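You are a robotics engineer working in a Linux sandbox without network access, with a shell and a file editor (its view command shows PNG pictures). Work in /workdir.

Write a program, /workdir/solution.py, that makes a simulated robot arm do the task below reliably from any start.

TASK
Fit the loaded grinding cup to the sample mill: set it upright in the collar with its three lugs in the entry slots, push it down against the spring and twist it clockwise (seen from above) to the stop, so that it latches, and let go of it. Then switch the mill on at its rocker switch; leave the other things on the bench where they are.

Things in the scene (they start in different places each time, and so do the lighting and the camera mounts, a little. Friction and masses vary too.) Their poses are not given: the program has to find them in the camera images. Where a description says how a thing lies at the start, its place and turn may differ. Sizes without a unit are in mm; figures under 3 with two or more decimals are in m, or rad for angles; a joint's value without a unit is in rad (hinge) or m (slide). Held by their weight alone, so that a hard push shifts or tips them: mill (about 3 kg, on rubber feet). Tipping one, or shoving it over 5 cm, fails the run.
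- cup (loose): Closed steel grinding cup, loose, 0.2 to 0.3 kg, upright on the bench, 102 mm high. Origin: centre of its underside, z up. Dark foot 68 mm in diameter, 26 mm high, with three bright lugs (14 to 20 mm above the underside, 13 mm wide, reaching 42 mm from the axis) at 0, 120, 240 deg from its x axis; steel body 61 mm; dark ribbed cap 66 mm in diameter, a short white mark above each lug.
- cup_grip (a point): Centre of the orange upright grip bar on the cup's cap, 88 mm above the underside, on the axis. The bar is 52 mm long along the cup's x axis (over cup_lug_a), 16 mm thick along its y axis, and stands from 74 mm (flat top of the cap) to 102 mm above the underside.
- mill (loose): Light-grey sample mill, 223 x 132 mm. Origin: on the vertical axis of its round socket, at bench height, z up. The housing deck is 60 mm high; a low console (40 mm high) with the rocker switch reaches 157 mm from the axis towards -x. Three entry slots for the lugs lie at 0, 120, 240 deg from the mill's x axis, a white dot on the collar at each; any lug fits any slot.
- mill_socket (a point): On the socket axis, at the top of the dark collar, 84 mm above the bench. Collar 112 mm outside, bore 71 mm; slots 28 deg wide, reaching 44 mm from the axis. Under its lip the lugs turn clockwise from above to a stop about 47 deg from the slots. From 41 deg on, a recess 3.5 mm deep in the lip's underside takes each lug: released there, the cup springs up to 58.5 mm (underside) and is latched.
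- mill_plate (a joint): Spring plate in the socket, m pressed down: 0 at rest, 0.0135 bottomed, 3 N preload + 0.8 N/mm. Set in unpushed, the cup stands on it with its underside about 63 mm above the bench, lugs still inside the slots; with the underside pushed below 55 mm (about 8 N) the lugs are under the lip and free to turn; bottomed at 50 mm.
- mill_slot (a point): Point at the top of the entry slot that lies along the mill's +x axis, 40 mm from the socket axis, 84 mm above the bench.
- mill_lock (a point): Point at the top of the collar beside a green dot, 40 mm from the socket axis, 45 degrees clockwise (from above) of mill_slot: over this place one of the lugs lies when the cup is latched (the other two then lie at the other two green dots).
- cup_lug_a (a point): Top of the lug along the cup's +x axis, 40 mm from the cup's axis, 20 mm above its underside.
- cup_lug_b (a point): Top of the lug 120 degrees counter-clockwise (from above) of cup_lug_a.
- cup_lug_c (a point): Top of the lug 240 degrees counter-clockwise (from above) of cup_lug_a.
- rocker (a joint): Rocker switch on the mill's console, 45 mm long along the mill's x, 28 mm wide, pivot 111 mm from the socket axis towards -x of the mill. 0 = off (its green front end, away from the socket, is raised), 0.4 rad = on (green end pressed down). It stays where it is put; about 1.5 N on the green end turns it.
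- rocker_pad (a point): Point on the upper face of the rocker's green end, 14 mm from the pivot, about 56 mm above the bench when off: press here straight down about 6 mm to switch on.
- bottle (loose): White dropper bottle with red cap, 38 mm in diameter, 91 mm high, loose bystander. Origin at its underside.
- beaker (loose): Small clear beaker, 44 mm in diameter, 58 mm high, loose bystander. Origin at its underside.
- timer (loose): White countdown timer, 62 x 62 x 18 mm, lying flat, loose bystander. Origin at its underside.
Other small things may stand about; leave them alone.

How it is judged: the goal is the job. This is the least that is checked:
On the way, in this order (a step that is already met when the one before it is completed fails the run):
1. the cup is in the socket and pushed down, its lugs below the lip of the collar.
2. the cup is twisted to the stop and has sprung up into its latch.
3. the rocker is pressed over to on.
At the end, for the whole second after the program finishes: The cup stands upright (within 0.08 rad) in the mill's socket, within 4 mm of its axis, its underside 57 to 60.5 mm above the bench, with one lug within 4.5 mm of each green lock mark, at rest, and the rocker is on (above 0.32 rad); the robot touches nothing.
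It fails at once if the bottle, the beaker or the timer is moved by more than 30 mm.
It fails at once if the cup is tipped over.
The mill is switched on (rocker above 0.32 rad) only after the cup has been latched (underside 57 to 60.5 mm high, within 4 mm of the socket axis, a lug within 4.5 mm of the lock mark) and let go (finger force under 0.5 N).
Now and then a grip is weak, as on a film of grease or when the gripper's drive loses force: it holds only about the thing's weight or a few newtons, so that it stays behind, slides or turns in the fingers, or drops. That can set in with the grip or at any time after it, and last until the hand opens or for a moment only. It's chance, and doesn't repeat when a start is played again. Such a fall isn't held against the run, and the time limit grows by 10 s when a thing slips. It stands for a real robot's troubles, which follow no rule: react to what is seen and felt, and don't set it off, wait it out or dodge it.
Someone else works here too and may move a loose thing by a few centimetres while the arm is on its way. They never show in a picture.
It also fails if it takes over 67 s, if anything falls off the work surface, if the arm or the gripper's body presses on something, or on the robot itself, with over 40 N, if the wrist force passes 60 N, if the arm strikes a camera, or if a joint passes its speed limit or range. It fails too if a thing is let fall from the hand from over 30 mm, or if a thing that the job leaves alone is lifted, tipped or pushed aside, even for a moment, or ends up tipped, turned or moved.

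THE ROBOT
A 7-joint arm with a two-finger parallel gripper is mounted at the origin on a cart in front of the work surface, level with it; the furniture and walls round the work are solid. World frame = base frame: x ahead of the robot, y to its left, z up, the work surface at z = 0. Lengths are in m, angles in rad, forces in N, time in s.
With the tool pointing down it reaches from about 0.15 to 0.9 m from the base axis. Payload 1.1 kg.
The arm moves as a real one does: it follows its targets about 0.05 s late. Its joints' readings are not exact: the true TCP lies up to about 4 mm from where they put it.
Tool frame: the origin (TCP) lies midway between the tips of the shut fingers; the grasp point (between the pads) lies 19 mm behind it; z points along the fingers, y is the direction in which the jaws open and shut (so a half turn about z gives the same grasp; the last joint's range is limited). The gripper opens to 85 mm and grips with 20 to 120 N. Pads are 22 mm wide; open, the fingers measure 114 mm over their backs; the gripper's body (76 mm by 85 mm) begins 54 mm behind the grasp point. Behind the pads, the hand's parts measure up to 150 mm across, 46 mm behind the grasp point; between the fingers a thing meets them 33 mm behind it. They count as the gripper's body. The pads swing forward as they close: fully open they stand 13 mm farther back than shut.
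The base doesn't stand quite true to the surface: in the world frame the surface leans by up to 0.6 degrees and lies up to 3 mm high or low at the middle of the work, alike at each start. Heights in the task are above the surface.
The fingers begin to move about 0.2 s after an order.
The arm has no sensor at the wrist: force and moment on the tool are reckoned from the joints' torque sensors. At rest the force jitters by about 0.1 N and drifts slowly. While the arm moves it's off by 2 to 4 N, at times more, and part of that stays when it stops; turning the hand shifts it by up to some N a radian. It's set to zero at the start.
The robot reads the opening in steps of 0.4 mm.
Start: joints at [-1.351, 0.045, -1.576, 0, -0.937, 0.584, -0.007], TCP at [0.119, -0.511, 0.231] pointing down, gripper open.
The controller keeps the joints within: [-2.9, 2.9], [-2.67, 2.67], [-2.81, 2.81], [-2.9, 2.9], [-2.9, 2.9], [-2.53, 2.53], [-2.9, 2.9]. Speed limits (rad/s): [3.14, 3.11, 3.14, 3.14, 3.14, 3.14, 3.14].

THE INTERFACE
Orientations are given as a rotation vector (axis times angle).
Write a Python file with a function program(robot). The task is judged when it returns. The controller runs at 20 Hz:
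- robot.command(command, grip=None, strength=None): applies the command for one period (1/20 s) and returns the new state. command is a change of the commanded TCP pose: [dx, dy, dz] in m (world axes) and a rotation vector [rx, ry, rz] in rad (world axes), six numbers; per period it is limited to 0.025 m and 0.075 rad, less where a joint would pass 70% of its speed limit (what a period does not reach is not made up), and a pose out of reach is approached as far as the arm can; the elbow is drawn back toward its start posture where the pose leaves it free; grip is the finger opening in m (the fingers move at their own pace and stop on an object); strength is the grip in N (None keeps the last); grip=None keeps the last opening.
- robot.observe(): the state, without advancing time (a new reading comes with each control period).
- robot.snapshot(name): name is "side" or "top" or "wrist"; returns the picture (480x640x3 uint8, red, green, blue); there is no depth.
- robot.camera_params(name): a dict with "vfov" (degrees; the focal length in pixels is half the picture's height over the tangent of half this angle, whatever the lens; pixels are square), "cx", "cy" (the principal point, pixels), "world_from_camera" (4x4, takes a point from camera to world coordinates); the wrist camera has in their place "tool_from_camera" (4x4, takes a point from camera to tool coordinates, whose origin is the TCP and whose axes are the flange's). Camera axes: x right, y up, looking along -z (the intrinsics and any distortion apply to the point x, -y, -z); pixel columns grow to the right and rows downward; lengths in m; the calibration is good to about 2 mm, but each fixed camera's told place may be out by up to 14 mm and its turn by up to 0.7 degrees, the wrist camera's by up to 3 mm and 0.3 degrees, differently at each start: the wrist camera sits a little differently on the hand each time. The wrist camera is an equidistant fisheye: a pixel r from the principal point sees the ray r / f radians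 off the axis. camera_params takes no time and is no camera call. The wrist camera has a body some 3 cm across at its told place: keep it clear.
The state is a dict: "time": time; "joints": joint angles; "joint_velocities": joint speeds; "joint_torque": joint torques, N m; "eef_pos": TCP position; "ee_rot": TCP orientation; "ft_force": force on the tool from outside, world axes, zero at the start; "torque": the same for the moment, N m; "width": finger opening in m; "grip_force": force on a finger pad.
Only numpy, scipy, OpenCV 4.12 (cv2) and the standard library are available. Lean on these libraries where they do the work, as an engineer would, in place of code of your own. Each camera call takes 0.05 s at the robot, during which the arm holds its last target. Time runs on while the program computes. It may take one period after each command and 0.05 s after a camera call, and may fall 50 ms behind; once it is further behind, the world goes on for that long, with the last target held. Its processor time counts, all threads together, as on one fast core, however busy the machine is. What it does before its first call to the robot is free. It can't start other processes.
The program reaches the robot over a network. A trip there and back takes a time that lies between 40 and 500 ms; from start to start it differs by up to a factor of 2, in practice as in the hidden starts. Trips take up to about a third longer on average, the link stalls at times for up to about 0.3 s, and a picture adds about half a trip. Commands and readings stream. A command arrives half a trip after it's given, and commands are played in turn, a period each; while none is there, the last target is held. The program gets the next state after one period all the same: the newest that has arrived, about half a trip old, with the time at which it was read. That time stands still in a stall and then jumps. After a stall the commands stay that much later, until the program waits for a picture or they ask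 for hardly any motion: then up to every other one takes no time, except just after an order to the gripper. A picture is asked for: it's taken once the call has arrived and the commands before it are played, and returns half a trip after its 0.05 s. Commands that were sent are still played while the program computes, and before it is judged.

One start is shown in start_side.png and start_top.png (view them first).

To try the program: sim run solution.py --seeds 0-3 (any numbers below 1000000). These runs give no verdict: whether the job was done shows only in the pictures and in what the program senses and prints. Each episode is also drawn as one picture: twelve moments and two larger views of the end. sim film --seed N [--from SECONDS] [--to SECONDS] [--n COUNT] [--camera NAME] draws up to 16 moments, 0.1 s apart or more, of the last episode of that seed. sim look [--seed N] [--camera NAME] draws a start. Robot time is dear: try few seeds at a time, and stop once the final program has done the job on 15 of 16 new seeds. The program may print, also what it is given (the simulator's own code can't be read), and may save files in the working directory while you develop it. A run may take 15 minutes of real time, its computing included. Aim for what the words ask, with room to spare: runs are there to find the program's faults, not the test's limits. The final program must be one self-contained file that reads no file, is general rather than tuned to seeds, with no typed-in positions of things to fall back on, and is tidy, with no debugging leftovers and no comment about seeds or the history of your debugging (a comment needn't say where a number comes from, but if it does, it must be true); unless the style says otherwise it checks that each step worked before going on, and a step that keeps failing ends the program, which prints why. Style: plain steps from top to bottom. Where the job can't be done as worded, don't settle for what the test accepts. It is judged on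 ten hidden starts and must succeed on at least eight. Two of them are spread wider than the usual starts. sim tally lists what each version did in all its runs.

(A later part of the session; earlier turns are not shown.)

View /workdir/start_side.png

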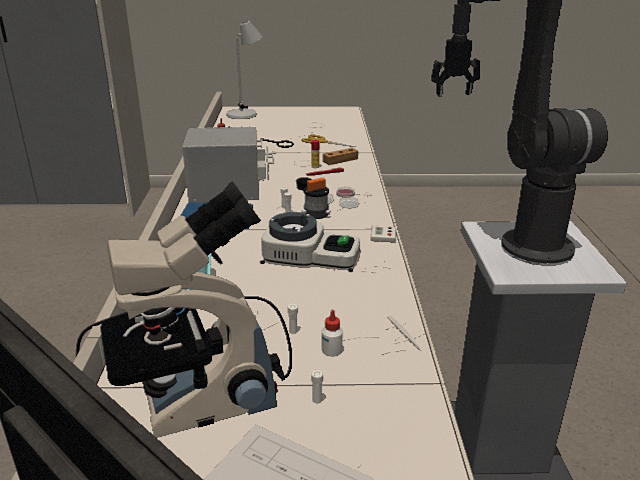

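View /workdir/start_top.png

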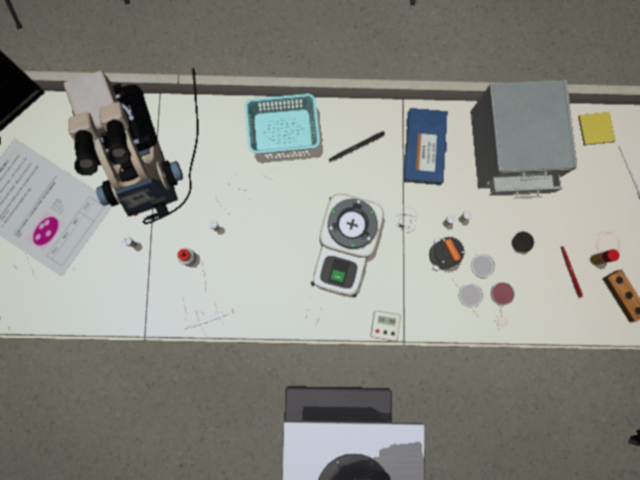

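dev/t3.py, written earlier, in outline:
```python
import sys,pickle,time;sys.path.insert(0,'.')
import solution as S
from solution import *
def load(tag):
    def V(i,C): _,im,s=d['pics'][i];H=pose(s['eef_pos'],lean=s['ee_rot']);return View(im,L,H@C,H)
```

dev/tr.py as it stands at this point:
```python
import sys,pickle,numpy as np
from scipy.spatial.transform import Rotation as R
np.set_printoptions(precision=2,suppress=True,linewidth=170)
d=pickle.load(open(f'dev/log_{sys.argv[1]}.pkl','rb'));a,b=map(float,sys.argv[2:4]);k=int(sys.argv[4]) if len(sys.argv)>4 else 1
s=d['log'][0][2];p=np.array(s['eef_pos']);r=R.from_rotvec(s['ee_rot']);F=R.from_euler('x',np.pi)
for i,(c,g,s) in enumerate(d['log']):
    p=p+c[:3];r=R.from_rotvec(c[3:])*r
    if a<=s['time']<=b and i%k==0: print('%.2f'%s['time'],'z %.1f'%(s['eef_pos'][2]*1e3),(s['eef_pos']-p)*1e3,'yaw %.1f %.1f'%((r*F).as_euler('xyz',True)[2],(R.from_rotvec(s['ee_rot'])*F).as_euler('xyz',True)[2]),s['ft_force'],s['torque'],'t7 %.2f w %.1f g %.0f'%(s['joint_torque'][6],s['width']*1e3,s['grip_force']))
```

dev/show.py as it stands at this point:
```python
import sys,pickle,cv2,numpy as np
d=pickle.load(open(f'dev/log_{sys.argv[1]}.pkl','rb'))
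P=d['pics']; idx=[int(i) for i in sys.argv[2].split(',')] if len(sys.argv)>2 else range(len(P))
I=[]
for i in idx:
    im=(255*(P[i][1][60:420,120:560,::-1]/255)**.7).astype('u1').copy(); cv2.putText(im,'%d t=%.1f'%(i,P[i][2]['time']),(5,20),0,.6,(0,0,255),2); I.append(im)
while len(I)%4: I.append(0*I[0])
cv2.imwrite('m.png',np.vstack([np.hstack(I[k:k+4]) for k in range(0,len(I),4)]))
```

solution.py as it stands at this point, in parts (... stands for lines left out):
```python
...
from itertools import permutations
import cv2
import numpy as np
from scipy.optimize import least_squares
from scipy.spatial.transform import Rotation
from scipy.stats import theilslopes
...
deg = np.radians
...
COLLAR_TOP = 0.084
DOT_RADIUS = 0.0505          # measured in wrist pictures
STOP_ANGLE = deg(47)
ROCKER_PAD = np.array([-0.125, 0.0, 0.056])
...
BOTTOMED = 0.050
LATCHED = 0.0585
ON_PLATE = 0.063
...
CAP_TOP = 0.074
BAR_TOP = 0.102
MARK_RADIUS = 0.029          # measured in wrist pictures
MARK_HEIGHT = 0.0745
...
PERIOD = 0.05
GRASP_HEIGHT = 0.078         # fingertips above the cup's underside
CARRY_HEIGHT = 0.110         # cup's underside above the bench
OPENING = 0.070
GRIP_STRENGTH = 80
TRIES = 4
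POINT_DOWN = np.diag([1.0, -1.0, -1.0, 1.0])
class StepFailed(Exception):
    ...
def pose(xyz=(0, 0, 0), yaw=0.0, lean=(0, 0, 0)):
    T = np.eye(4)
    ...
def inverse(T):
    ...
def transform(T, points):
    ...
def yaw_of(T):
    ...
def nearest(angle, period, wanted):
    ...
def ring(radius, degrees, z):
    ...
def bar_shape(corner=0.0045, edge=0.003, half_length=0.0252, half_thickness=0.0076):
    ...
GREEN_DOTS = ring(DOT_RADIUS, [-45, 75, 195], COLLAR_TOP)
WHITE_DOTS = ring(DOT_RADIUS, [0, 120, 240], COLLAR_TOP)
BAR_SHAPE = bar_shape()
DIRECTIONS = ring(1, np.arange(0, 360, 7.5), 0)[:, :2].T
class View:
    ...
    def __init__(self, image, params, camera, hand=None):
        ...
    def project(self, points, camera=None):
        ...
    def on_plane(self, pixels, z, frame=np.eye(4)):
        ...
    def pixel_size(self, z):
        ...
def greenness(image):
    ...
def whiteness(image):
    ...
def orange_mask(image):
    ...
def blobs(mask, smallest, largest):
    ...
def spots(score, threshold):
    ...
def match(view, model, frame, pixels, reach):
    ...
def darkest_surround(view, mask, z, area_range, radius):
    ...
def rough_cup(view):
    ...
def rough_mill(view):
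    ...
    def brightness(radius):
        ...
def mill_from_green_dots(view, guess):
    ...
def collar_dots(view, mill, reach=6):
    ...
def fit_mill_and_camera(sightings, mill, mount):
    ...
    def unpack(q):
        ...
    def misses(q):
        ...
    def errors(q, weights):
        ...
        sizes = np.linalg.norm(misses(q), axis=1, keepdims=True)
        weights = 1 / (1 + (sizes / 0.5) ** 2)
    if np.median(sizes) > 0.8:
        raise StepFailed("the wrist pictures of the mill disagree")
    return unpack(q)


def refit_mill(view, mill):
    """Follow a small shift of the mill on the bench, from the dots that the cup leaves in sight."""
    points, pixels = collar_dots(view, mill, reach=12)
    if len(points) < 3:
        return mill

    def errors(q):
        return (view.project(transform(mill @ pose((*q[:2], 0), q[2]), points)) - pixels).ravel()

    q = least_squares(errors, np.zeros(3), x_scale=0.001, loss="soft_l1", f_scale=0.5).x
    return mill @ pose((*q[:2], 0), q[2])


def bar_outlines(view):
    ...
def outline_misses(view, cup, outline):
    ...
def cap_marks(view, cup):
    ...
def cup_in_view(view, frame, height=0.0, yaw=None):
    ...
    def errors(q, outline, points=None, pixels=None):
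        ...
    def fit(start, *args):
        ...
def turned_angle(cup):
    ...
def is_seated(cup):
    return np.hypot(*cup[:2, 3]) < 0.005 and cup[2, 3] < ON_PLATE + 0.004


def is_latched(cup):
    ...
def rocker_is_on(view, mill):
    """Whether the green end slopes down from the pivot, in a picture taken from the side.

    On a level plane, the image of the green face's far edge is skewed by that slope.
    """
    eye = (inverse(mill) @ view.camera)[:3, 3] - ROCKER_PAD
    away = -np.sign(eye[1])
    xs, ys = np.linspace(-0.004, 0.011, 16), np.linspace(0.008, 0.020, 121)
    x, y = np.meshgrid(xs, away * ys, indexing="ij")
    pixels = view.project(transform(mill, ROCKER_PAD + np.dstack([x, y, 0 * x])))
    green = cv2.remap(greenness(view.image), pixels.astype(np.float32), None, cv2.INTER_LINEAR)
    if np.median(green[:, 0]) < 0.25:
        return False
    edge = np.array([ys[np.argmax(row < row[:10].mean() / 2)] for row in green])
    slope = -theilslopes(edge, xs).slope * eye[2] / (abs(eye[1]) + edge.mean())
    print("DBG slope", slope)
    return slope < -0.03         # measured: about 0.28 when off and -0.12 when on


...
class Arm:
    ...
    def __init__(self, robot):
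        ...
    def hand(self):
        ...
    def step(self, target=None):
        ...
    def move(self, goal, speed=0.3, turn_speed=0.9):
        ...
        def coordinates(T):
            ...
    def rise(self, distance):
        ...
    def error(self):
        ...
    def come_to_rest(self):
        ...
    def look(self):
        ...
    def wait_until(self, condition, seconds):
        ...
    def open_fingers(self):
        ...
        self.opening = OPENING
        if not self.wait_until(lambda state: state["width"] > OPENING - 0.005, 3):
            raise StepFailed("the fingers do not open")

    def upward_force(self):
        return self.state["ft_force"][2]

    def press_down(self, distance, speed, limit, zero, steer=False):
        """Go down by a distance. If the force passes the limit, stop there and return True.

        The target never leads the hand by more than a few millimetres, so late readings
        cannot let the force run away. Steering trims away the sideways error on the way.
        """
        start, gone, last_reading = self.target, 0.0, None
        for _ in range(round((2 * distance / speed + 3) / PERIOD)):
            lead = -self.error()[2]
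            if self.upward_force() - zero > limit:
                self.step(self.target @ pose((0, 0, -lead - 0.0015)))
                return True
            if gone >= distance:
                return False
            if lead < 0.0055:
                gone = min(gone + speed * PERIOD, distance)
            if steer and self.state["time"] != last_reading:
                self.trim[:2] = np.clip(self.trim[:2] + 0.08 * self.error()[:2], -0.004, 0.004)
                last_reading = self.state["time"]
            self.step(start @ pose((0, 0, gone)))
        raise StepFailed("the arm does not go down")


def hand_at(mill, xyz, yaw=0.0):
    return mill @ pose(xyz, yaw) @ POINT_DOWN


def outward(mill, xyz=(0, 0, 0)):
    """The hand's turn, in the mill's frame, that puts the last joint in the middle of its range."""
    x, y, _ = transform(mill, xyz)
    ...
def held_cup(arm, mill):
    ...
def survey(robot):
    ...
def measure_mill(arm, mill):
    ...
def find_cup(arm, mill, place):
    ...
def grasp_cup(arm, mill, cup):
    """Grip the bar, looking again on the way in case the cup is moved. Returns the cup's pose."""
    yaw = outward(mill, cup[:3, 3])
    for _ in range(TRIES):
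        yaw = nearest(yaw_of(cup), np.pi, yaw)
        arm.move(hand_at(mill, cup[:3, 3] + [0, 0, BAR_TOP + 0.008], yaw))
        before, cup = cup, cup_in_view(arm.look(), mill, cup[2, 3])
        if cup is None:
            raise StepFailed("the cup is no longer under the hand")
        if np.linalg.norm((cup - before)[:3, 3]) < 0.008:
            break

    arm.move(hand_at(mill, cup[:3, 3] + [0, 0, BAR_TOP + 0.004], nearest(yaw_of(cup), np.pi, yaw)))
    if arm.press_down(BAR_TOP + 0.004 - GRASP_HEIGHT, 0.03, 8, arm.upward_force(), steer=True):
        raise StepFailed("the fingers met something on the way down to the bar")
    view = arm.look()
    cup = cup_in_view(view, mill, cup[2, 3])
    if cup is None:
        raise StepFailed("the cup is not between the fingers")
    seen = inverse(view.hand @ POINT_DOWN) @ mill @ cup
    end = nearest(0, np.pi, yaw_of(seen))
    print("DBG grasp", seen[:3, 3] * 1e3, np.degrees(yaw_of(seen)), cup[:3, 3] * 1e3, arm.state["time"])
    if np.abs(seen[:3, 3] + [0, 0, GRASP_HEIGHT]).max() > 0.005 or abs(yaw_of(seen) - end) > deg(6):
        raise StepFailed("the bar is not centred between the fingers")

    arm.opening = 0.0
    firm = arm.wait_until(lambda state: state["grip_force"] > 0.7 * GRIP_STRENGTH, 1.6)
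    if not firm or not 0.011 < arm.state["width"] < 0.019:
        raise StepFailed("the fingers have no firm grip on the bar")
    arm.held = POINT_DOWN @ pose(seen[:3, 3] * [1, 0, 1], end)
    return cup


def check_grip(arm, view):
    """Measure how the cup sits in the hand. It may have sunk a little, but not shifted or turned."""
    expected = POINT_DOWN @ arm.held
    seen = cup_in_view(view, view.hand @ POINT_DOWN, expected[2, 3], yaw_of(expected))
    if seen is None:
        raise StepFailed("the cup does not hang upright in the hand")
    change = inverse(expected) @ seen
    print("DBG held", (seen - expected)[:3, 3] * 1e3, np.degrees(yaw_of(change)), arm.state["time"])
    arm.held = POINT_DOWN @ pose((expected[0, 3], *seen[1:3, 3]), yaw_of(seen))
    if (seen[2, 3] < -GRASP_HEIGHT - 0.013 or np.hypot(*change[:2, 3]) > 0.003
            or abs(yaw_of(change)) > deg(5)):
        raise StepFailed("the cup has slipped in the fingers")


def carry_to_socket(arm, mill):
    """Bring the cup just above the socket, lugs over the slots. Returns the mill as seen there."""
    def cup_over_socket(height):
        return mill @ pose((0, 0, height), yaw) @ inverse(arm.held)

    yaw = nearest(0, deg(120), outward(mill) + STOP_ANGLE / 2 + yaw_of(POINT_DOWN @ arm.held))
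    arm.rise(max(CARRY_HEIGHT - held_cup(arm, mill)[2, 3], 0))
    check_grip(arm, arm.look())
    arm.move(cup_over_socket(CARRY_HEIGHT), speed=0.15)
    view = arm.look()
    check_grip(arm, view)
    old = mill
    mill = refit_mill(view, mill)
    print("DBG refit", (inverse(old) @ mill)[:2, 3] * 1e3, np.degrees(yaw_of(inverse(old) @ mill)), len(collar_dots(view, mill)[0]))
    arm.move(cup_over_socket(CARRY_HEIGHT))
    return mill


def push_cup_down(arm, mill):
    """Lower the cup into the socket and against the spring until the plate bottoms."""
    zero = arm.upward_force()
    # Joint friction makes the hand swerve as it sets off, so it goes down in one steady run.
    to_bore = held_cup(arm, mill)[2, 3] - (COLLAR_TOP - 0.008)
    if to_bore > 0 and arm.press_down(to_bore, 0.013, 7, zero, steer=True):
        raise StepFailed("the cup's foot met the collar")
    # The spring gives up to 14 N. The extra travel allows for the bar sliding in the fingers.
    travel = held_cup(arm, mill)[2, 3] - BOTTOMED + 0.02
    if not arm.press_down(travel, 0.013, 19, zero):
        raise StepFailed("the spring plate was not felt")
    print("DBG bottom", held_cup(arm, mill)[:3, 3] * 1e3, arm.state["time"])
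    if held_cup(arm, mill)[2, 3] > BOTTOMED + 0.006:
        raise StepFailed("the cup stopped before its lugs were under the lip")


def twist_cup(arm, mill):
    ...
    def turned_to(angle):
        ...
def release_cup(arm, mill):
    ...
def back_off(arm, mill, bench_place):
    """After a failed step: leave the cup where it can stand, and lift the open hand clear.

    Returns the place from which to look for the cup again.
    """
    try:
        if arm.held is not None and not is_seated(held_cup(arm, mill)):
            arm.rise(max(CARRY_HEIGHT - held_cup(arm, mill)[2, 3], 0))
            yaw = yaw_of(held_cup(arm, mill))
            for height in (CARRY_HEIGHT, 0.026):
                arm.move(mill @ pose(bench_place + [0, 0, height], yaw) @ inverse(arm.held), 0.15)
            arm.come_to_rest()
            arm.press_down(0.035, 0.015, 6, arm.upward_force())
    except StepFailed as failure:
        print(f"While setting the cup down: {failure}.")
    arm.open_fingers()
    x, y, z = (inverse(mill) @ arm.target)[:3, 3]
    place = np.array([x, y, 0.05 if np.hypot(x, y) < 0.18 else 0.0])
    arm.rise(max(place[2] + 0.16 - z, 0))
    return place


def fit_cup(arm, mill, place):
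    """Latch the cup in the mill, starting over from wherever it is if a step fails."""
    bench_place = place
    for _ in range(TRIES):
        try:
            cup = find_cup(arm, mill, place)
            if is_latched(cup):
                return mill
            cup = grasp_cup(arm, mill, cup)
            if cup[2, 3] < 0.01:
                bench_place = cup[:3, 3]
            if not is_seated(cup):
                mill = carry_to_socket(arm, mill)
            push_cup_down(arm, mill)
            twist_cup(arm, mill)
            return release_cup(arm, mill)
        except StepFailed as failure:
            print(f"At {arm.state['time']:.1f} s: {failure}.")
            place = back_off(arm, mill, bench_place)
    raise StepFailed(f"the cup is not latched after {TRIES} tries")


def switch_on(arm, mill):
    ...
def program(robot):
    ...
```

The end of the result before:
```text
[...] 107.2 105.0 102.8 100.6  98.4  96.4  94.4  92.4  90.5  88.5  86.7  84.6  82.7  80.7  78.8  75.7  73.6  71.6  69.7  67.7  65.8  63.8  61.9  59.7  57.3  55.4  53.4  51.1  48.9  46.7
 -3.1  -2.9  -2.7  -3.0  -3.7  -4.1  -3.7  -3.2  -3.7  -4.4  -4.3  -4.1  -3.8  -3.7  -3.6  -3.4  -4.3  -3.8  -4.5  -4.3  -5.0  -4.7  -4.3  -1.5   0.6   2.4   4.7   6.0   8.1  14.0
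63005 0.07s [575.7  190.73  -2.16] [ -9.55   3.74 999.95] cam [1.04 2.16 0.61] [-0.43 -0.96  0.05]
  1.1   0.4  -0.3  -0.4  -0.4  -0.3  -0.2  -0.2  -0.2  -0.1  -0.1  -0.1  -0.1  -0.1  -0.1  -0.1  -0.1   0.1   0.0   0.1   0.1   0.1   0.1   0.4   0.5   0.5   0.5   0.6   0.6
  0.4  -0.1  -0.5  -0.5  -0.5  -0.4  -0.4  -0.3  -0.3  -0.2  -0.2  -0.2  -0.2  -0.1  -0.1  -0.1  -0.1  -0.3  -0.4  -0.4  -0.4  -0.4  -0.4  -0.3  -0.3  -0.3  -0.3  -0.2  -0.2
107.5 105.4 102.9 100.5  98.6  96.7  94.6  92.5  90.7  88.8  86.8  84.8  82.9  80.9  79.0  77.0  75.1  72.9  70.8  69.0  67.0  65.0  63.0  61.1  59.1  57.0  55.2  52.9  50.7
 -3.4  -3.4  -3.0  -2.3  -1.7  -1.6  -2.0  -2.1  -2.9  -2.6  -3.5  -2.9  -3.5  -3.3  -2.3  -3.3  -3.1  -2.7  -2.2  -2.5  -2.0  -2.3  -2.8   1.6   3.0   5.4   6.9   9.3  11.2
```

```bash
cd /workdir; python3 - <<'E'
s=open('solution.py').read()
def rep(a,b):
    global s
    assert s.count(a)==1,a
    s=s.replace(a,b)
def between(a,b,new):
    global s
    s=s[:s.index(a)]+new+s[s.index(b):]
between('def check_grip','def carry_to_socket','''def measure_grip(arm, view):
    """Update how the cup sits in the hand. Returns its shift since last time, or None if unseen."""
    expected = POINT_DOWN @ arm.held
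    seen = cup_in_view(view, view.hand @ POINT_DOWN, expected[2, 3], yaw_of(expected))
    if seen is None:
        return None
    if seen[2, 3] < -BAR_TOP:
        arm.held = None
        raise StepFailed("the cup has been left behind")
    # Along the bar, the picture from before the fingers closed is the better measure.
    arm.held = POINT_DOWN @ pose((expected[0, 3], *seen[1:3, 3]), yaw_of(seen))
    print("DBG held", (seen - expected)[:3, 3] * 1e3, np.degrees(yaw_of(inverse(expected) @ seen)), arm.state["time"])
    return inverse(expected) @ seen


def check_grip(arm, view):
    """The cup may have sunk a little in the fingers, but must not have shifted or turned."""
    shift = measure_grip(arm, view)
    if shift is None:
        raise StepFailed("the cup is not seen upright in the hand")
    if (arm.held[2, 3] > GRASP_HEIGHT + 0.013 or np.hypot(*shift[:2, 3]) > 0.003
            or abs(yaw_of(shift)) > deg(5)):
        raise StepFailed("the cup has slipped in the fingers")


''')
rep('''    if held_cup(arm, mill)[2, 3] > BOTTOMED + 0.006:
        raise''','''    if held_cup(arm, mill)[2, 3] > BOTTOMED + 0.004:
        check_grip(arm, arm.look())
    if held_cup(arm, mill)[2, 3] > BOTTOMED + 0.004:
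        raise''')
rep('''            yaw = yaw_of(held_cup(arm, mill))
''','''            measure_grip(arm, arm.look())
            yaw = yaw_of(held_cup(arm, mill))
''')
rep("return slope < -0.03         # measured: about 0.28 when off and -0.12 when on","return slope < -0.03         # measured: about 0.29 when off and -0.11 when on")
open('solution.py','w').write(s)
E
cat > dev/inject.py <<'E'

_p2=program
def program(robot):
    F=FAULT; st={'phase':None,'n':0,'on':False,'done':False}
    g=globals()
    def tag(name):
        f=g[name]
        def w(*a,**k):
            st['phase']=name;st['n']=0
            return f(*a,**k)
        g[name]=w
    for n in ('carry_to_socket','push_cup_down','twist_cup'): tag(n)
    if F=='miss':
        f=g['refit_mill']
        def bad(v,m):
            m=f(v,m)
            if not st['done']: st['done']=True; return m@pose((.003,.002,0))
            return m
        g['refit_mill']=bad
    trig={'behind':('carry_to_socket',1,.0185,999),'carry':('carry_to_socket',34,.024,8),'descent':('push_cup_down',36,.0185,999),'twist':('twist_cup',10,.035,999)}.get(F)
    class R_:
        observe=staticmethod(robot.observe);camera_params=staticmethod(robot.camera_params);snapshot=staticmethod(robot.snapshot)
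        def command(s,c,grip=None,strength=None):
            st['n']+=1
            if trig and not st['done'] and st['phase']==trig[0] and st['n']>=trig[1]: st['on']=trig[3];st['done']=True;print('INJECT',robot.observe()['time'])
            if grip>0: st['on']=0
            if st['on']: st['on']-=1;grip=trig[2]
            return robot.command(c,grip=grip,strength=strength)
    _p2(R_())
E
cat > dev/fault.sh <<'E'
cd /workdir; (cat solution.py; echo "FAULT='$1'"; cat dev/inject.py dev/wrap.py) > dev/f_$1.py; sim run dev/f_$1.py --seeds $2
E
bash dev/fault.sh behind 11; bash dev/fault.sh carry 12; bash dev/fault.sh descent 13; bash dev/fault.sh twist 14; bash dev/fault.sh miss 15
```

```bash
cd /workdir; for s in $(seq 200 247); do sim look --seed $s --camera top; done | awk '{print $2}' > dev/looks.txt; cat > dev/t7.py <<'E'
from t3 import *
P=pickle.load(open('dev/log_26289.pkl','rb'))['cams']['top'];I=[]
for f in open('dev/looks.txt').read().split():
    im=cv2.imread(f);v=View(im[...,::-1].copy(),P,P['world_from_camera']);m=rough_mill(v);c=rough_cup(v)
    if m is None or c is None: print(f,m,c)
    else:
        for p,col in ((transform(m,[0,0,.084]),(255,0,0)),(transform(m,ROCKER_PAD),(255,0,255)),(c+[0,0,.095],(0,255,0))): cv2.circle(im,tuple(v.project(p).astype(int)),5,col,-1)
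    I.append(cv2.resize(im[130:350,100:540],(320,160),interpolation=cv2.INTER_AREA))
cv2.imwrite('m.png',np.vstack([np.hstack(I[k:k+6]) for k in range(0,48,6)]))
E
python3 dev/t7.py
```

View /workdir/m.png

```text
seed 11: ran (37.94 s, 0.25 s of it while the program computed)
  peaks (forces smoothed over 0.04 s; joint_speed as a share of its limit): {'wrist_N': 25.16, 'joint_speed': 0.42}
  printed:
    DBG mill [553.1302  46.3323  -1.6355] [-10.0105   4.9673] -18.74501921415282 [ 3.4439 -1.5296  0.1179]
    DBG grasp [  0.5234   0.1869 -78.031 ] 0.01862408435209564 [  25.2148 -229.1606   -1.6748] 10.425
    INJECT 11.075
    At 12.2 s: the cup has been left behind.
    DBG grasp [  0.6794  -0.0764 -77.8495] 0.031809460107678954 [  17.9418 -228.8336   -1.8256] 16.0833
    DBG held [0.2861 0.5011 0.3052] -0.08702720122678999 17.8
    DBG held [ 0.2015 -0.1201 -0.4092] 0.18006862637891646 19.7083
    DBG refit [-0.0716  0.2963] -0.47843095993379015 4
    DBG bottom [ 0.8133 -0.0237 49.154 ] 25.0417
    DBG stop 47.92449726684792 28.0917
    DBG latch [ 0.6653 -0.5534 58.9717] 47.54950416271385 29.5833
    DBG rocker True [-134.1911   -0.2468   51.0811]
    DBG slope -0.06895058835807884
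    Done: the cup is latched and the mill is on.
    LOG 99179
seed 11 drawn, picture: /workdir/pics/film_16_11.png
1 run
seed 12: ran (31.92 s, 0.06 s of it while the program computed)
  peaks (forces smoothed over 0.04 s; joint_speed as a share of its limit): {'wrist_N': 7.41, 'joint_speed': 0.44}
  printed:
    DBG mill [646.3701 104.2553   2.0833] [-9.6416  4.4811] -12.965349745424477 [-0.2664 -1.178  -0.013 ]
    DBG grasp [  1.027   -0.1727 -77.7157] 179.99630232345592 [-276.7995  303.0358    0.9588] 11.575
    DBG held [-0.748   0.4048 -0.2157] -0.13649317197698535 13.425
    INJECT 14.025
    At 14.8 s: the cup slipped out of the fingers.
    At 20.3 s: the wrist camera finds no upright cup.
    At 25.4 s: the wrist camera finds no upright cup.
    At 30.4 s: the wrist camera finds no upright cup.
    Giving up: the cup is not latched after 4 tries.
    LOG 34737
seed 12 drawn, picture: /workdir/pics/film_17_12.png
1 run
seed 13: ran (35.67 s, 0.25 s of it while the program computed)
  peaks (forces smoothed over 0.04 s; joint_speed as a share of its limit): {'wrist_N': 26.98, 'joint_speed': 0.42}; upsets: ['cup was moved 32 mm at 7.2 s']
  printed:
    DBG mill [572.8499 173.7216   0.754 ] [-11.7116   3.8476] -9.629097957782554 [ 0.8718 -2.3974 -0.0296]
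    DBG grasp [ -0.0797   1.1432 -78.1559] -179.83790668363537 [-128.4269  237.4348    0.7813] 11.1167
    DBG held [ 0.0465  0.383  -0.1041] -0.051829287094984536 12.85
    DBG held [ 0.0594 -0.0319  0.0438] 0.1042431441180089 15.1833
    DBG refit [-0.1388 -0.3494] -0.04119098592449969 3
    INJECT 17.1167
    DBG bottom [ 0.3113  0.4158 45.4566] 20.8167
    The stop was not felt; the picture will tell whether the cup got there.
    DBG latch [ 0.5975 -0.1548 58.5778] 47.424393231376875 26.7083
    DBG rocker True [-134.3614   -0.1481   48.9997]
    DBG slope -0.10522294206979026
    Done: the cup is latched and the mill is on.
    LOG 68954
seed 13 drawn, picture: /workdir/pics/film_18_13.png
1 run
seed 14: ran (65.27 s, 0.32 s of it while the program computed)
  peaks (forces smoothed over 0.04 s; joint_speed as a share of its limit): {'wrist_N': 20.54, 'joint_speed': 0.44}
  printed:
    DBG mill [545.0274 194.526   -0.6383] [-8.2683  6.5148] 14.329906108981874 [ 2.1504 -1.7322 -0.0875]
    DBG grasp [  0.8583   0.0154 -78.4901] 179.969403048965 [ -26.0636 -227.9778   -0.4519] 11.1833
    DBG held [-0.1668  0.2616 -0.7163] 0.09845653160067838 12.9667
    DBG held [-0.0707  0.075   0.2069] -0.3047866630777653 14.8
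    DBG refit [-0.0025 -0.4172] -0.07654242042946023 3
    DBG bottom [ 0.6819  0.2024 50.4151] 19.9333
    INJECT 20.3083
    The stop was not felt; the picture will tell whether the cup got there.
    DBG latch [-0.1874 -0.476  55.6451] 17.705189296541562 25.4417
    At 25.4 s: the cup has not latched.
    DBG grasp [  0.7956   0.3131 -77.5415] 179.42190365814648 [-0.2358  0.7989 56.2141] 29.3167
    At 37.0 s: the arm does not go down.
    DBG grasp [  0.2908  -0.4842 -77.3328] 179.8323306751699 [ 0.1273  2.8931 55.7982] 42.2
    At 49.8 s: the arm does not go down.
    DBG grasp [  0.6663   0.1142 -77.6681] -179.89019425487214 [ 0.129   2.8484 55.5044] 54.8333
    At 62.4 s: the arm does not go down.
    Giving up: the cup is not latched after 4 tries.
    LOG 19263
seed 14 drawn, picture: /workdir/pics/film_19_14.png
1 run
seed 15: ran (35.2 s, 0.21 s of it while the program computed)
  peaks (forces smoothed over 0.04 s; joint_speed as a share of its limit): {'wrist_N': 25.17, 'joint_speed': 0.42}
  printed:
    DBG mill [656.2485  61.0537   2.4986] [-7.8074  4.8757] -18.275795759176997 [0.6865 1.6893 0.0462]
    DBG grasp [  0.0838  -0.7434 -77.8549] 179.95147287742356 [-140.939  -230.3356   -2.0186] 12.0083
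    DBG held [-0.0235  0.1102 -0.384 ] 0.08488235321434898 13.8167
    DBG held [-0.0079  0.1064  0.0529] -0.20009526167299344 15.9667
    DBG refit [2.7306 1.6711] 0.06087652899504694 3
    DBG bottom [-0.423   0.1092 49.7248] 21.3583
    DBG stop 47.89884081043726 24.4167
    DBG latch [ 1.4123  0.8302 58.9729] 46.8016078931821 25.9583
    DBG rocker True [-134.2224    0.4882   48.1282]
    DBG slope -0.08460573739082962
    Done: the cup is latched and the mill is on.
    LOG 12425
seed 15 drawn, picture: /workdir/pics/film_20_15.png
1 run
```

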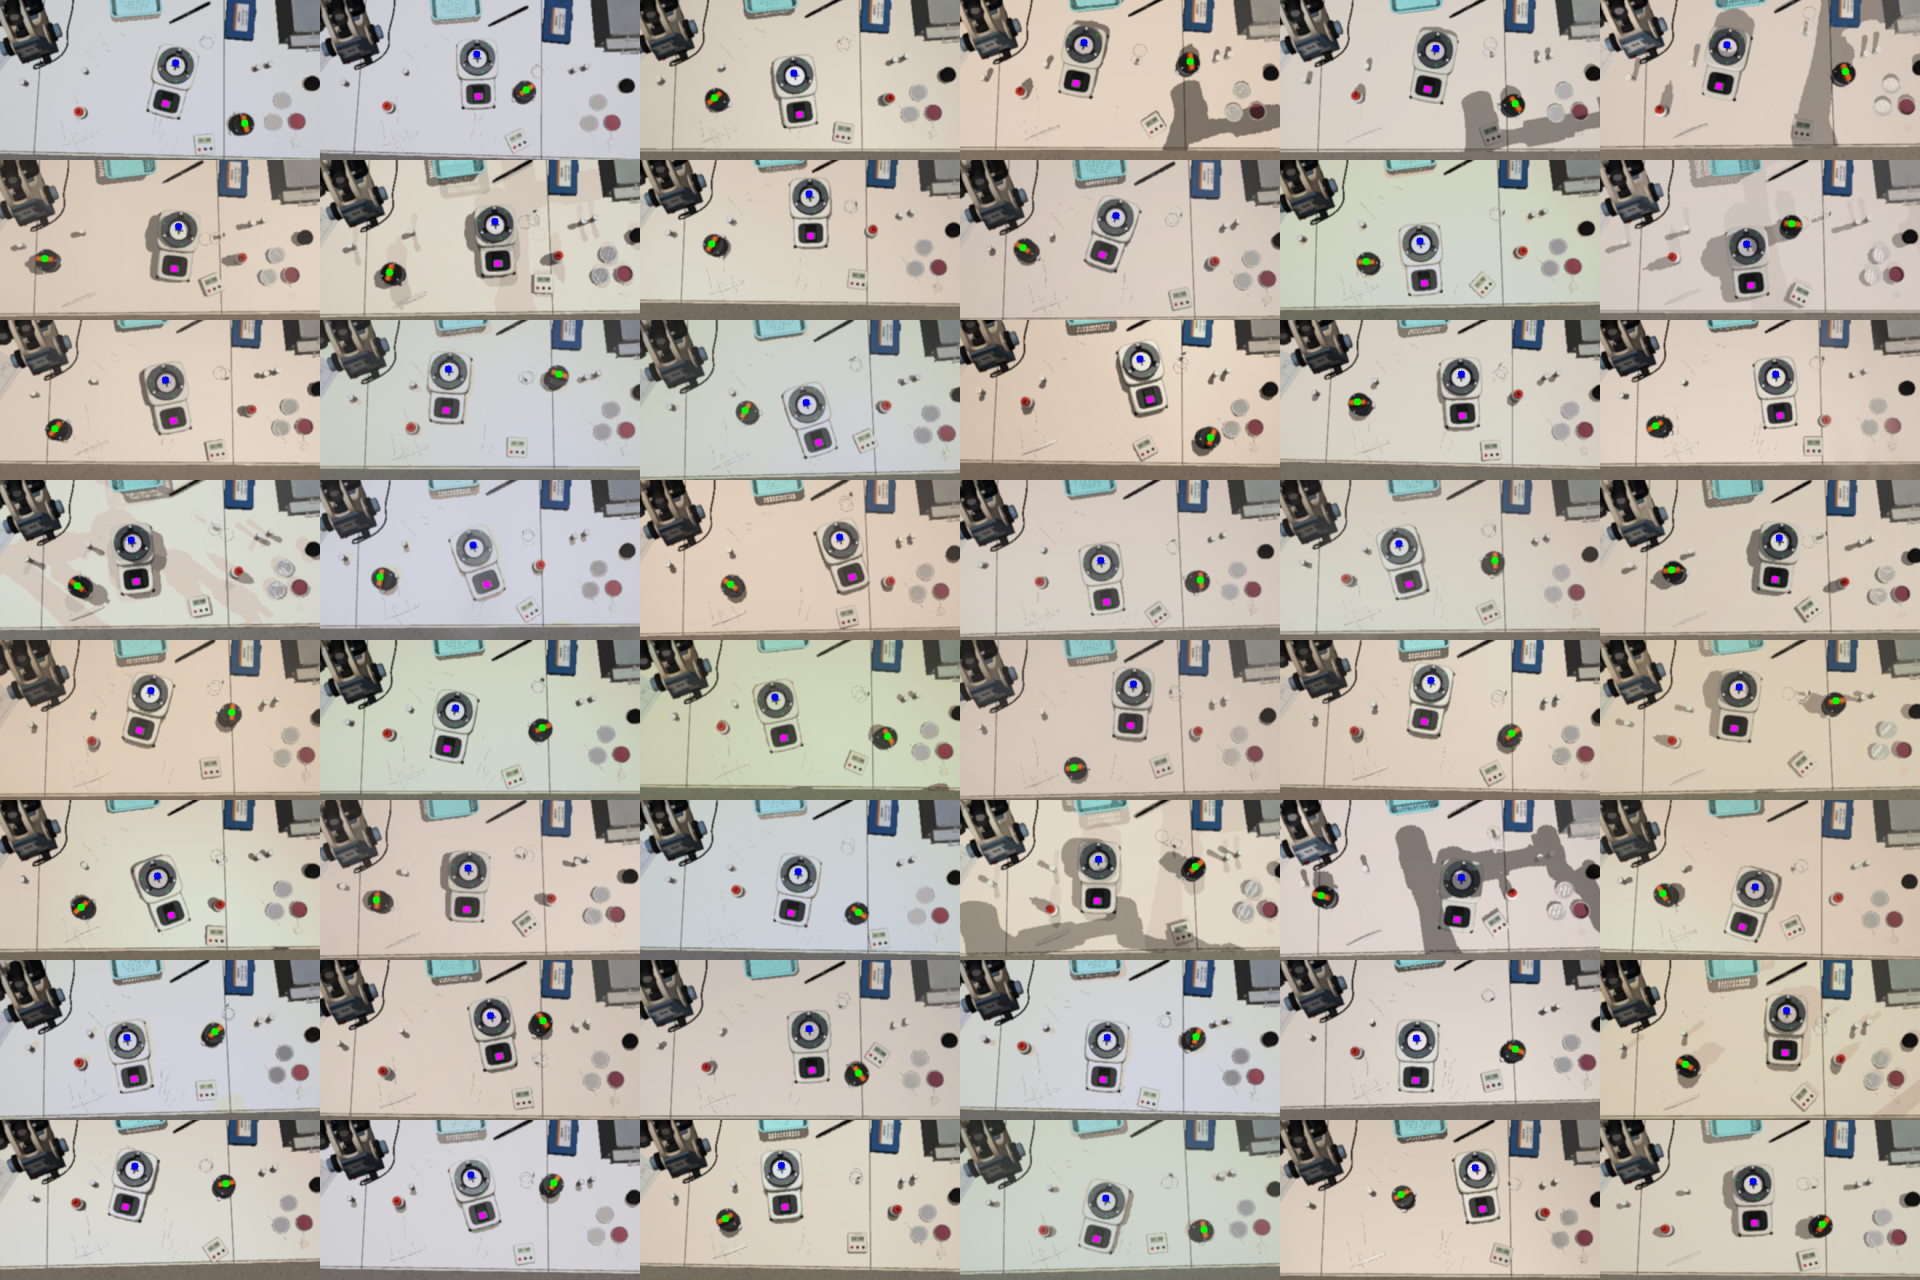

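```bash
cd /workdir; python3 dev/tr.py 19263 29.3 38 4; python3 dev/tr.py 19263 19 20.4 2;python3 dev/show.py 34737 6,7,8,9,10,11,12,13; sim film --seed 12 --from 14 --to 15.5 --camera side
```

View /workdir/m.png

```text
29.52 z 133.1 [-0.3  -0.53  0.12] yaw 56.8 56.9 [ 1.16 -0.05  0.4 ] [ 0.04  0.07 -0.03] t7 -0.10 w 69.9 g 0
29.72 z 133.1 [-0.29 -0.54  0.13] yaw 56.8 56.9 [1.27 0.15 0.21] [ 0.01  0.08 -0.04] t7 -0.15 w 49.4 g 0
29.92 z 133.1 [-0.3  -0.55  0.11] yaw 56.8 56.9 [1.09 0.06 0.23] [ 0.01  0.08 -0.02] t7 -0.04 w 19.3 g 0
30.12 z 133.2 [-0.2  -0.49  2.17] yaw 56.8 56.9 [ 0.03 -0.42  6.69] [-0.13  0.28 -0.03] t7 -0.06 w 14.3 g 83
30.32 z 133.3 [ 0.72 -0.13  4.84] yaw 56.8 56.9 [-1.16  0.04  6.49] [-0.18  0.5  -0.06] t7 -0.07 w 14.3 g 83
30.51 z 131.6 [1.08 0.03 5.12] yaw 56.8 56.9 [-1.43  0.18  7.94] [-0.24  0.58 -0.1 ] t7 -0.09 w 14.3 g 83
30.72 z 129.9 [1.13 0.06 5.34] yaw 56.8 56.9 [-0.8  -0.33  9.45] [-0.25  0.71 -0.09] t7 -0.12 w 14.3 g 83
30.92 z 128.3 [1.15 0.07 5.1 ] yaw 56.8 56.9 [-0.84 -0.29 11.17] [-0.27  0.8  -0.11] t7 -0.18 w 14.3 g 83
31.12 z 128.2 [1.27 0.13 5.61] yaw 56.8 56.9 [-2.39 -0.63 19.04] [-0.38  1.23 -0.13] t7 -0.18 w 14.3 g 84
31.32 z 128.2 [1.27 0.13 5.61] yaw 56.8 56.9 [-2.44 -0.52 18.83] [-0.38  1.23 -0.12] t7 -0.14 w 14.3 g 84
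31.52 z 128.2 [1.28 0.14 5.61] yaw 56.8 56.9 [-2.43 -0.52 18.94] [-0.38  1.24 -0.15] t7 -0.14 w 14.3 g 84
31.72 z 128.2 [1.28 0.14 5.62] yaw 56.8 56.9 [-2.54 -0.49 18.96] [-0.38  1.25 -0.12] t7 -0.11 w 14.3 g 84
31.91 z 128.2 [1.27 0.14 5.6 ] yaw 56.8 56.9 [-2.5  -0.66 18.88] [-0.38  1.24 -0.14] t7 -0.14 w 14.3 g 84
32.12 z 128.2 [1.28 0.14 5.61] yaw 56.8 56.9 [-2.39 -0.52 18.91] [-0.38  1.23 -0.14] t7 -0.13 w 14.3 g 84
32.32 z 128.2 [1.28 0.14 5.62] yaw 56.8 56.9 [-2.49 -0.56 18.84] [-0.37  1.25 -0.14] t7 -0.12 w 14.3 g 84
32.51 z 128.2 [1.29 0.13 5.62] yaw 56.8 56.9 [-2.43 -0.48 18.93] [-0.4   1.22 -0.14] t7 -0.17 w 14.3 g 84
32.72 z 128.2 [1.27 0.14 5.61] yaw 56.8 56.9 [-2.42 -0.54 18.94] [-0.37  1.23 -0.15] t7 -0.13 w 14.3 g 84
32.92 z 128.2 [1.28 0.15 5.62] yaw 56.8 56.9 [-2.49 -0.61 18.85] [-0.37  1.24 -0.14] t7 -0.06 w 14.3 g 84
33.11 z 128.2 [1.28 0.13 5.61] yaw 56.8 56.9 [-2.4  -0.53 18.83] [-0.38  1.23 -0.13] t7 -0.04 w 14.3 g 84
33.32 z 128.2 [1.28 0.13 5.63] yaw 56.8 56.9 [-2.38 -0.5  18.73] [-0.4   1.2  -0.14] t7 -0.05 w 14.3 g 84
33.52 z 128.2 [1.28 0.12 5.61] yaw 56.8 56.9 [-2.36 -0.66 18.7 ] [-0.4   1.23 -0.13] t7 -0.13 w 14.3 g 84
33.72 z 128.2 [1.29 0.13 5.61] yaw 56.8 56.9 [-2.48 -0.53 18.66] [-0.39  1.22 -0.14] t7 -0.18 w 14.3 g 84
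33.91 z 128.2 [1.28 0.13 5.62] yaw 56.8 56.9 [-2.53 -0.6  18.87] [-0.38  1.22 -0.11] t7 -0.05 w 14.3 g 84
34.12 z 128.2 [1.28 0.15 5.61] yaw 56.8 56.9 [-2.5  -0.54 18.78] [-0.37  1.23 -0.12] t7 -0.15 w 14.3 g 84
34.32 z 128.2 [1.28 0.13 5.62] yaw 56.8 56.9 [-2.5  -0.67 18.72] [-0.39  1.23 -0.14] t7 -0.17 w 14.3 g 84
34.52 z 128.2 [1.28 0.12 5.61] yaw 56.8 56.9 [-2.41 -0.65 18.73] [-0.39  1.22 -0.13] t7 -0.13 w 14.3 g 84
34.72 z 128.2 [1.29 0.14 5.63] yaw 56.8 56.9 [-2.35 -0.55 18.91] [-0.38  1.22 -0.14] t7 -0.11 w 14.3 g 84
34.91 z 128.2 [1.28 0.15 5.61] yaw 56.8 56.9 [-2.28 -0.55 18.78] [-0.38  1.23 -0.13] t7 -0.14 w 14.3 g 84
35.12 z 128.2 [1.29 0.12 5.62] yaw 56.8 56.9 [-2.24 -0.54 18.72] [-0.39  1.23 -0.14] t7 -0.13 w 14.3 g 84
35.31 z 128.2 [1.28 0.14 5.62] yaw 56.8 56.9 [-2.25 -0.67 18.96] [-0.39  1.22 -0.14] t7 -0.10 w 14.3 g 84
35.52 z 128.2 [1.27 0.13 5.61] yaw 56.8 56.9 [-2.39 -0.74 18.74] [-0.38  1.23 -0.14] t7 -0.09 w 14.3 g 84
35.72 z 128.2 [1.29 0.13 5.62] yaw 56.8 56.9 [-2.34 -0.77 18.69] [-0.38  1.23 -0.12] t7 -0.08 w 14.3 g 84
35.92 z 128.2 [1.28 0.13 5.61] yaw 56.8 56.9 [-2.46 -0.76 18.74] [-0.38  1.21 -0.13] t7 -0.17 w 14.3 g 84
36.12 z 128.2 [1.28 0.14 5.61] yaw 56.8 56.9 [-2.35 -0.63 18.85] [-0.38  1.23 -0.13] t7 -0.11 w 14.3 g 84
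36.31 z 128.2 [1.28 0.14 5.61] yaw 56.8 56.9 [-2.33 -0.65 18.66] [-0.38  1.23 -0.13] t7 -0.05 w 14.3 g 84
36.52 z 128.2 [1.29 0.15 5.62] yaw 56.8 56.9 [-2.32 -0.69 18.63] [-0.38  1.22 -0.14] t7 -0.10 w 14.3 g 84
36.72 z 128.2 [1.27 0.13 5.61] yaw 56.8 56.9 [-2.31 -0.57 18.71] [-0.38  1.22 -0.13] t7 -0.14 w 14.3 g 84
36.92 z 128.2 [1.27 0.15 5.62] yaw 56.8 56.9 [-2.37 -0.72 18.68] [-0.37  1.2  -0.12] t7 -0.18 w 14.3 g 84
37.12 z 128.2 [1.29 0.14 5.62] yaw 56.8 56.9 [-2.3  -0.6  18.61] [-0.39  1.21 -0.12] t7 -0.15 w 14.3 g 84
37.31 z 128.0 [1.52 0.23 5.38] yaw 56.8 56.9 [2.65 1.46 1.84] [-0.01  0.13 -0.2 ] t7 -0.16 w 17.0 g 0
37.52 z 126.8 [3.24 0.59 4.25] yaw 56.8 56.8 [1.61 0.64 0.76] [ 0.01  0.15 -0.08] t7 -0.06 w 47.5 g 0
37.72 z 123.9 [ 1.26 -0.14  0.38] yaw 56.8 56.8 [ 0.58  0.98 -0.05] [-0.05  0.02 -0.09] t7 -0.07 w 69.9 g 0
37.92 z 124.8 [ -1.91  -1.49 -19.46] yaw 56.8 56.8 [ 1.23  0.99 -1.7 ] [-0.07  0.04 -0.14] t7 -0.02 w 69.9 g 0
19.08 z 138.0 [ 0.32 -0.36  2.71] yaw 74.5 74.5 [-0.45 -0.28  2.75] [-0.1   0.17  0.01] t7 0.04 w 14.3 g 81
19.18 z 136.7 [ 0.33 -0.33  2.71] yaw 74.5 74.5 [-0.15 -0.26  3.82] [-0.13  0.21 -0.03] t7 0.08 w 14.3 g 81
19.27 z 135.5 [ 0.35 -0.32  2.83] yaw 74.5 74.5 [-0.06  0.48  4.91] [-0.18  0.27 -0.09] t7 0.01 w 14.3 g 81
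19.38 z 134.1 [ 0.37 -0.29  2.8 ] yaw 74.5 74.5 [-0.31  0.59  6.38] [-0.22  0.33 -0.12] t7 -0.03 w 14.3 g 81
19.48 z 133.0 [ 0.38 -0.28  2.97] yaw 74.5 74.5 [-0.34  0.45  7.1 ] [-0.22  0.36 -0.14] t7 -0.03 w 14.3 g 81
19.58 z 131.9 [ 0.4  -0.25  3.15] yaw 74.5 74.5 [-0.79  0.28  8.17] [-0.26  0.42 -0.12] t7 -0.07 w 14.3 g 82
19.68 z 130.9 [ 0.42 -0.25  3.42] yaw 74.5 74.5 [-1.29  0.28  9.02] [-0.27  0.45 -0.12] t7 -0.03 w 14.3 g 82
19.78 z 129.6 [ 0.44 -0.22  3.49] yaw 74.5 74.5 [-1.49 -0.54  9.82] [-0.29  0.48 -0.07] t7 0.00 w 14.3 g 82
19.88 z 128.8 [ 0.54 -0.16  3.95] yaw 74.5 74.5 [-3.1  -0.83 17.92] [-0.38  0.74 -0.07] t7 -0.00 w 14.3 g 83
19.98 z 128.8 [ 0.65 -0.17 -1.54] yaw 74.3 74.5 [-4.17 -1.19 19.72] [-0.44  0.95 -0.07] t7 -0.05 w 14.3 g 83
20.08 z 128.9 [ 0.75 -0.15 -1.43] yaw 73.4 74.4 [-1.93  0.04 11.55] [-0.29  0.43 -0.05] t7 0.24 w 14.3 g 82
20.18 z 128.9 [ 0.83 -0.13 -1.43] yaw 71.6 73.6 [-1.15  0.67 10.87] [-0.14  0.1  -0.05] t7 0.16 w 14.3 g 82
20.28 z 128.9 [ 0.9  -0.14 -1.42] yaw 69.1 71.9 [-0.84  0.39 10.78] [-0.05 -0.02  0.01] t7 0.33 w 14.3 g 82
20.31 z 128.9 [ 0.95 -0.15 -1.41] yaw 65.8 71.3 [-1.35  0.52 10.58] [-0.07 -0.05 -0.01] t7 0.30 w 14.3 g 82
20.31 z 128.9 [ 1.   -0.17 -1.41] yaw 62.0 71.3 [-1.35  0.52 10.58] [-0.07 -0.05 -0.01] t7 0.30 w 14.3 g 82
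picture: /workdir/pics/part_0_12.png
```

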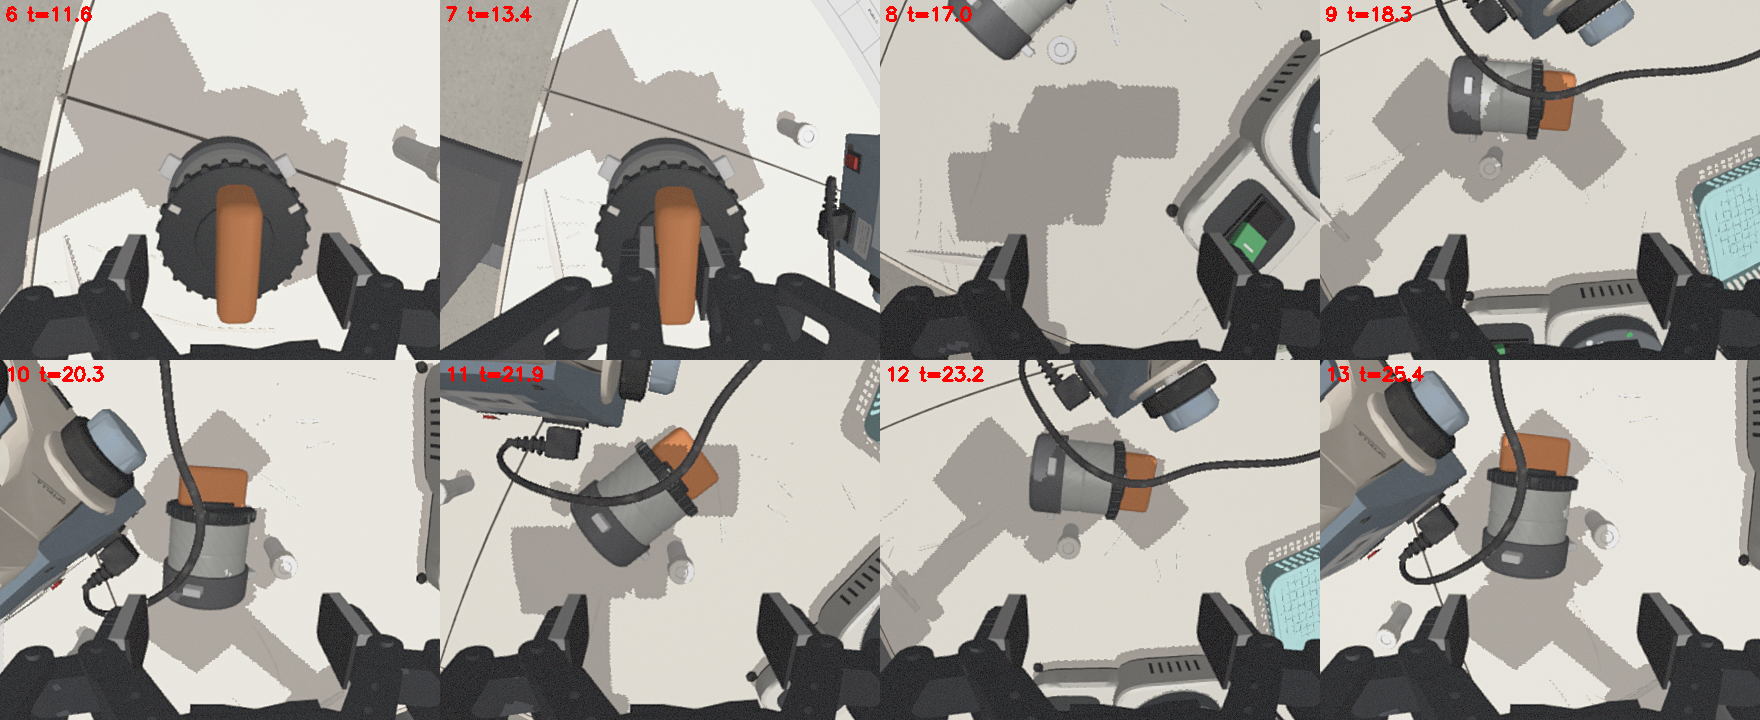

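View /workdir/pics/part_0_12.png

```bash
cd /workdir; python3 - <<'E'
s=open('solution.py').read()
def rep(a,b):
    global s
    assert s.count(a)==1,a
    s=s.replace(a,b)
def between(a,b,new):
    global s
    s=s[:s.index(a)]+new+s[s.index(b):]
between('    def press_down','def hand_at','''    def press_down(self, distance, speed, limit, zero, steer=False):
        """Go down by a distance. If stopped, or if the force passes the limit, return True.

        The target never leads the hand by more than a few millimetres, so late readings
        cannot let the force run away. Steering trims away the sideways error on the way.
        """
        start, gone = self.target, 0.0
        most_lead = 0.0045 + limit / 5000
        last_reading = last_advance = self.state["time"]
        while gone < distance:
            now, lead = self.state["time"], -self.error()[2]
            if self.upward_force() - zero > limit or now - last_advance > 1.0:
                self.step(self.target @ pose((0, 0, -lead - 0.0015)))
                return True
            if lead < most_lead:
                gone = min(gone + speed * PERIOD, distance)
                last_advance = now
            if steer and now > last_reading:
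                self.trim[:2] = np.clip(self.trim[:2] + 0.08 * self.error()[:2], -0.004, 0.004)
            last_reading = now
            self.step(start @ pose((0, 0, gone)))
        return False


''')
rep("return np.hypot(*cup[:2, 3]) < 0.005 and","return np.hypot(*cup[:2, 3]) < 0.015 and")
rep("GRASP_HEIGHT, 0.03, 8,","GRASP_HEIGHT, 0.022, 8,")
open('solution.py','w').write(s)
E
bash dev/fault.sh twist 14; sed -i 's/(.003,.002,0)/(.007,.005,0)/' dev/inject.py; bash dev/fault.sh miss 16
```

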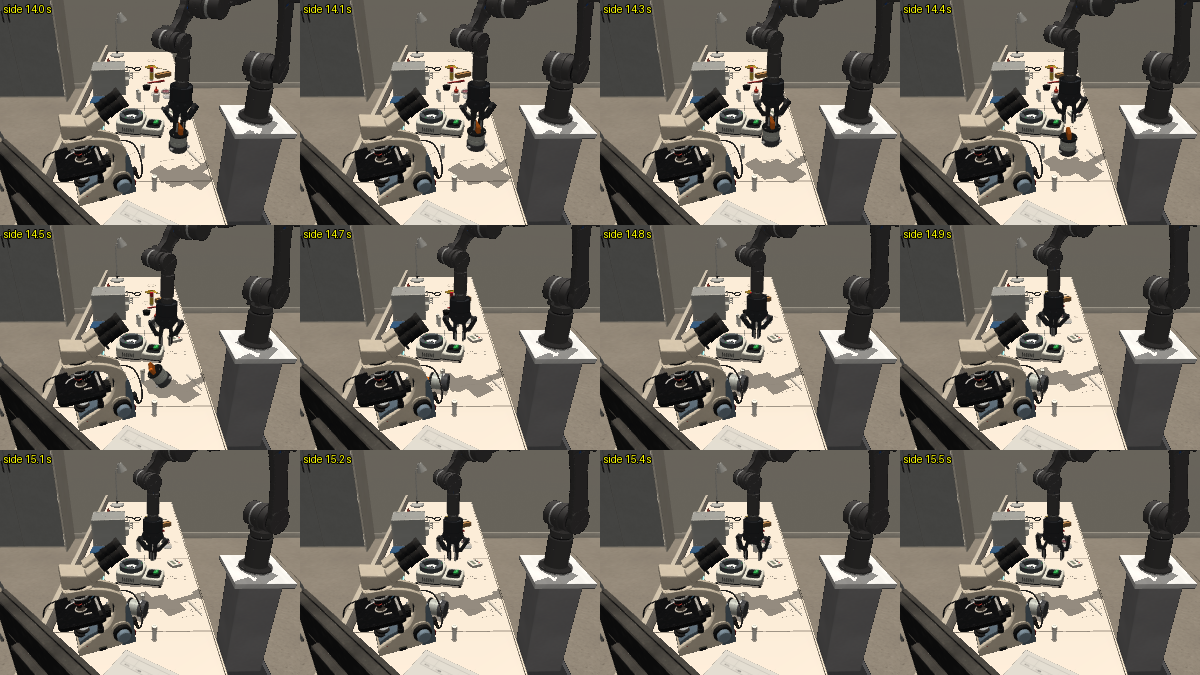

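```text
seed 14: ran (44.38 s, 0.31 s of it while the program computed)
  peaks (forces smoothed over 0.04 s; joint_speed as a share of its limit): {'wrist_N': 30.77, 'joint_speed': 0.44}
  printed:
    DBG mill [545.0449 194.6286  -0.6241] [-8.1712  5.3942] 14.340958804785705 [ 2.1868 -1.6667 -0.0814]
    DBG grasp [  0.7154   0.2038 -78.2186] 179.80429736695655 [ -26.1188 -228.0187   -0.2745] 11.525
    DBG held [-0.0968  0.224  -0.7052] 0.11748103323372425 13.2583
    DBG held [-0.0137  0.0569 -0.0265] -0.14336532168230734 15.1
    DBG refit [ 0.0205 -0.1406] -0.019945877545319252 3
    DBG bottom [ 0.7177  0.1762 50.1507] 20.2917
    INJECT 20.7417
    The stop was not felt; the picture will tell whether the cup got there.
    DBG latch [-0.0235 -0.1201 55.638 ] 17.85655188246053 25.7917
    At 25.8 s: the cup has not latched.
    DBG grasp [  0.2459   0.1914 -78.3813] 179.8927673920181 [-0.1621  0.689  55.8587] 30.0333
    DBG bottom [ 1.4994  0.7544 50.7598] 31.6833
    DBG stop 47.61592398852362 33.975
    DBG latch [ 0.9261  0.6207 59.3433] 47.41080072011573 35.5
    DBG rocker True [-134.3045   -0.1172   49.2717]
    DBG slope -0.12637528239129805
    Done: the cup is latched and the mill is on.
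    LOG 19263
seed 14 drawn, picture: /workdir/pics/film_21_14.png
1 run
seed 16: stopped at 67.00 s: out of time (67.0 s, 0.5 s of it while the program computed)
  peaks (forces smoothed over 0.04 s; joint_speed as a share of its limit): {'wrist_N': 14.56, 'joint_speed': 0.43}; upsets: ['cup was moved 20 mm at 7.5 s']
  printed:
    DBG mill [648.1074 143.8295   2.0426] [-10.3858   5.6345] -6.0777222100261605 [2.5013 0.2156 0.0611]
    DBG grasp [  0.7659   0.0207 -77.96  ] 0.08320274566756616 [-225.8354  281.9347   -0.3495] 12.0667
    DBG held [-0.2528 -0.1133  0.21  ] 0.2517958099156534 13.925
    DBG held [-0.0275  0.2248  0.7009] -0.29471888984269906 16.7167
    DBG refit [7.0288 4.9976] 0.005326182126597399 0
    At 19.4 s: the cup's foot met the collar.
    DBG held [-0.062  -0.0201 -0.0147] 0.03072737739891745 20.125
    DBG grasp [  0.5329   0.1074 -77.8289] -0.003926228879277721 [-225.6666  281.3447    0.3851] 33.5333
    DBG held [-0.4131 -0.0878 -0.1468] 0.19696664491038632 35.4417
    DBG held [-0.0885  0.3284  0.9196] -0.3416788480060809 38.3333
    DBG refit [0. 0.] 4.0906115569492963e-16 0
    At 40.9 s: the cup's foot met the collar.
    DBG held [-0.2205 -0.0804 -0.4192] 0.1206159314509231 41.7167
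    DBG grasp [  0.68     0.1948 -78.425 ] -0.012890091647393217 [-226.0021  280.9361    0.3769] 53.85
    DBG held [-0.1994 -0.0584 -0.254 ] 0.42061216518633937 55.65
    DBG held [-0.0247  0.1996  0.4656] -0.45726251424132575 58.35
    DBG refit [0. 0.] 4.0906115569492963e-16 0
    At 60.8 s: the cup's foot met the collar.
    DBG held [0.0146 0.0102 0.0985] -0.030484188880358264 61.55
seed 16 drawn, picture: /workdir/pics/film_22_16.png
1 run
```

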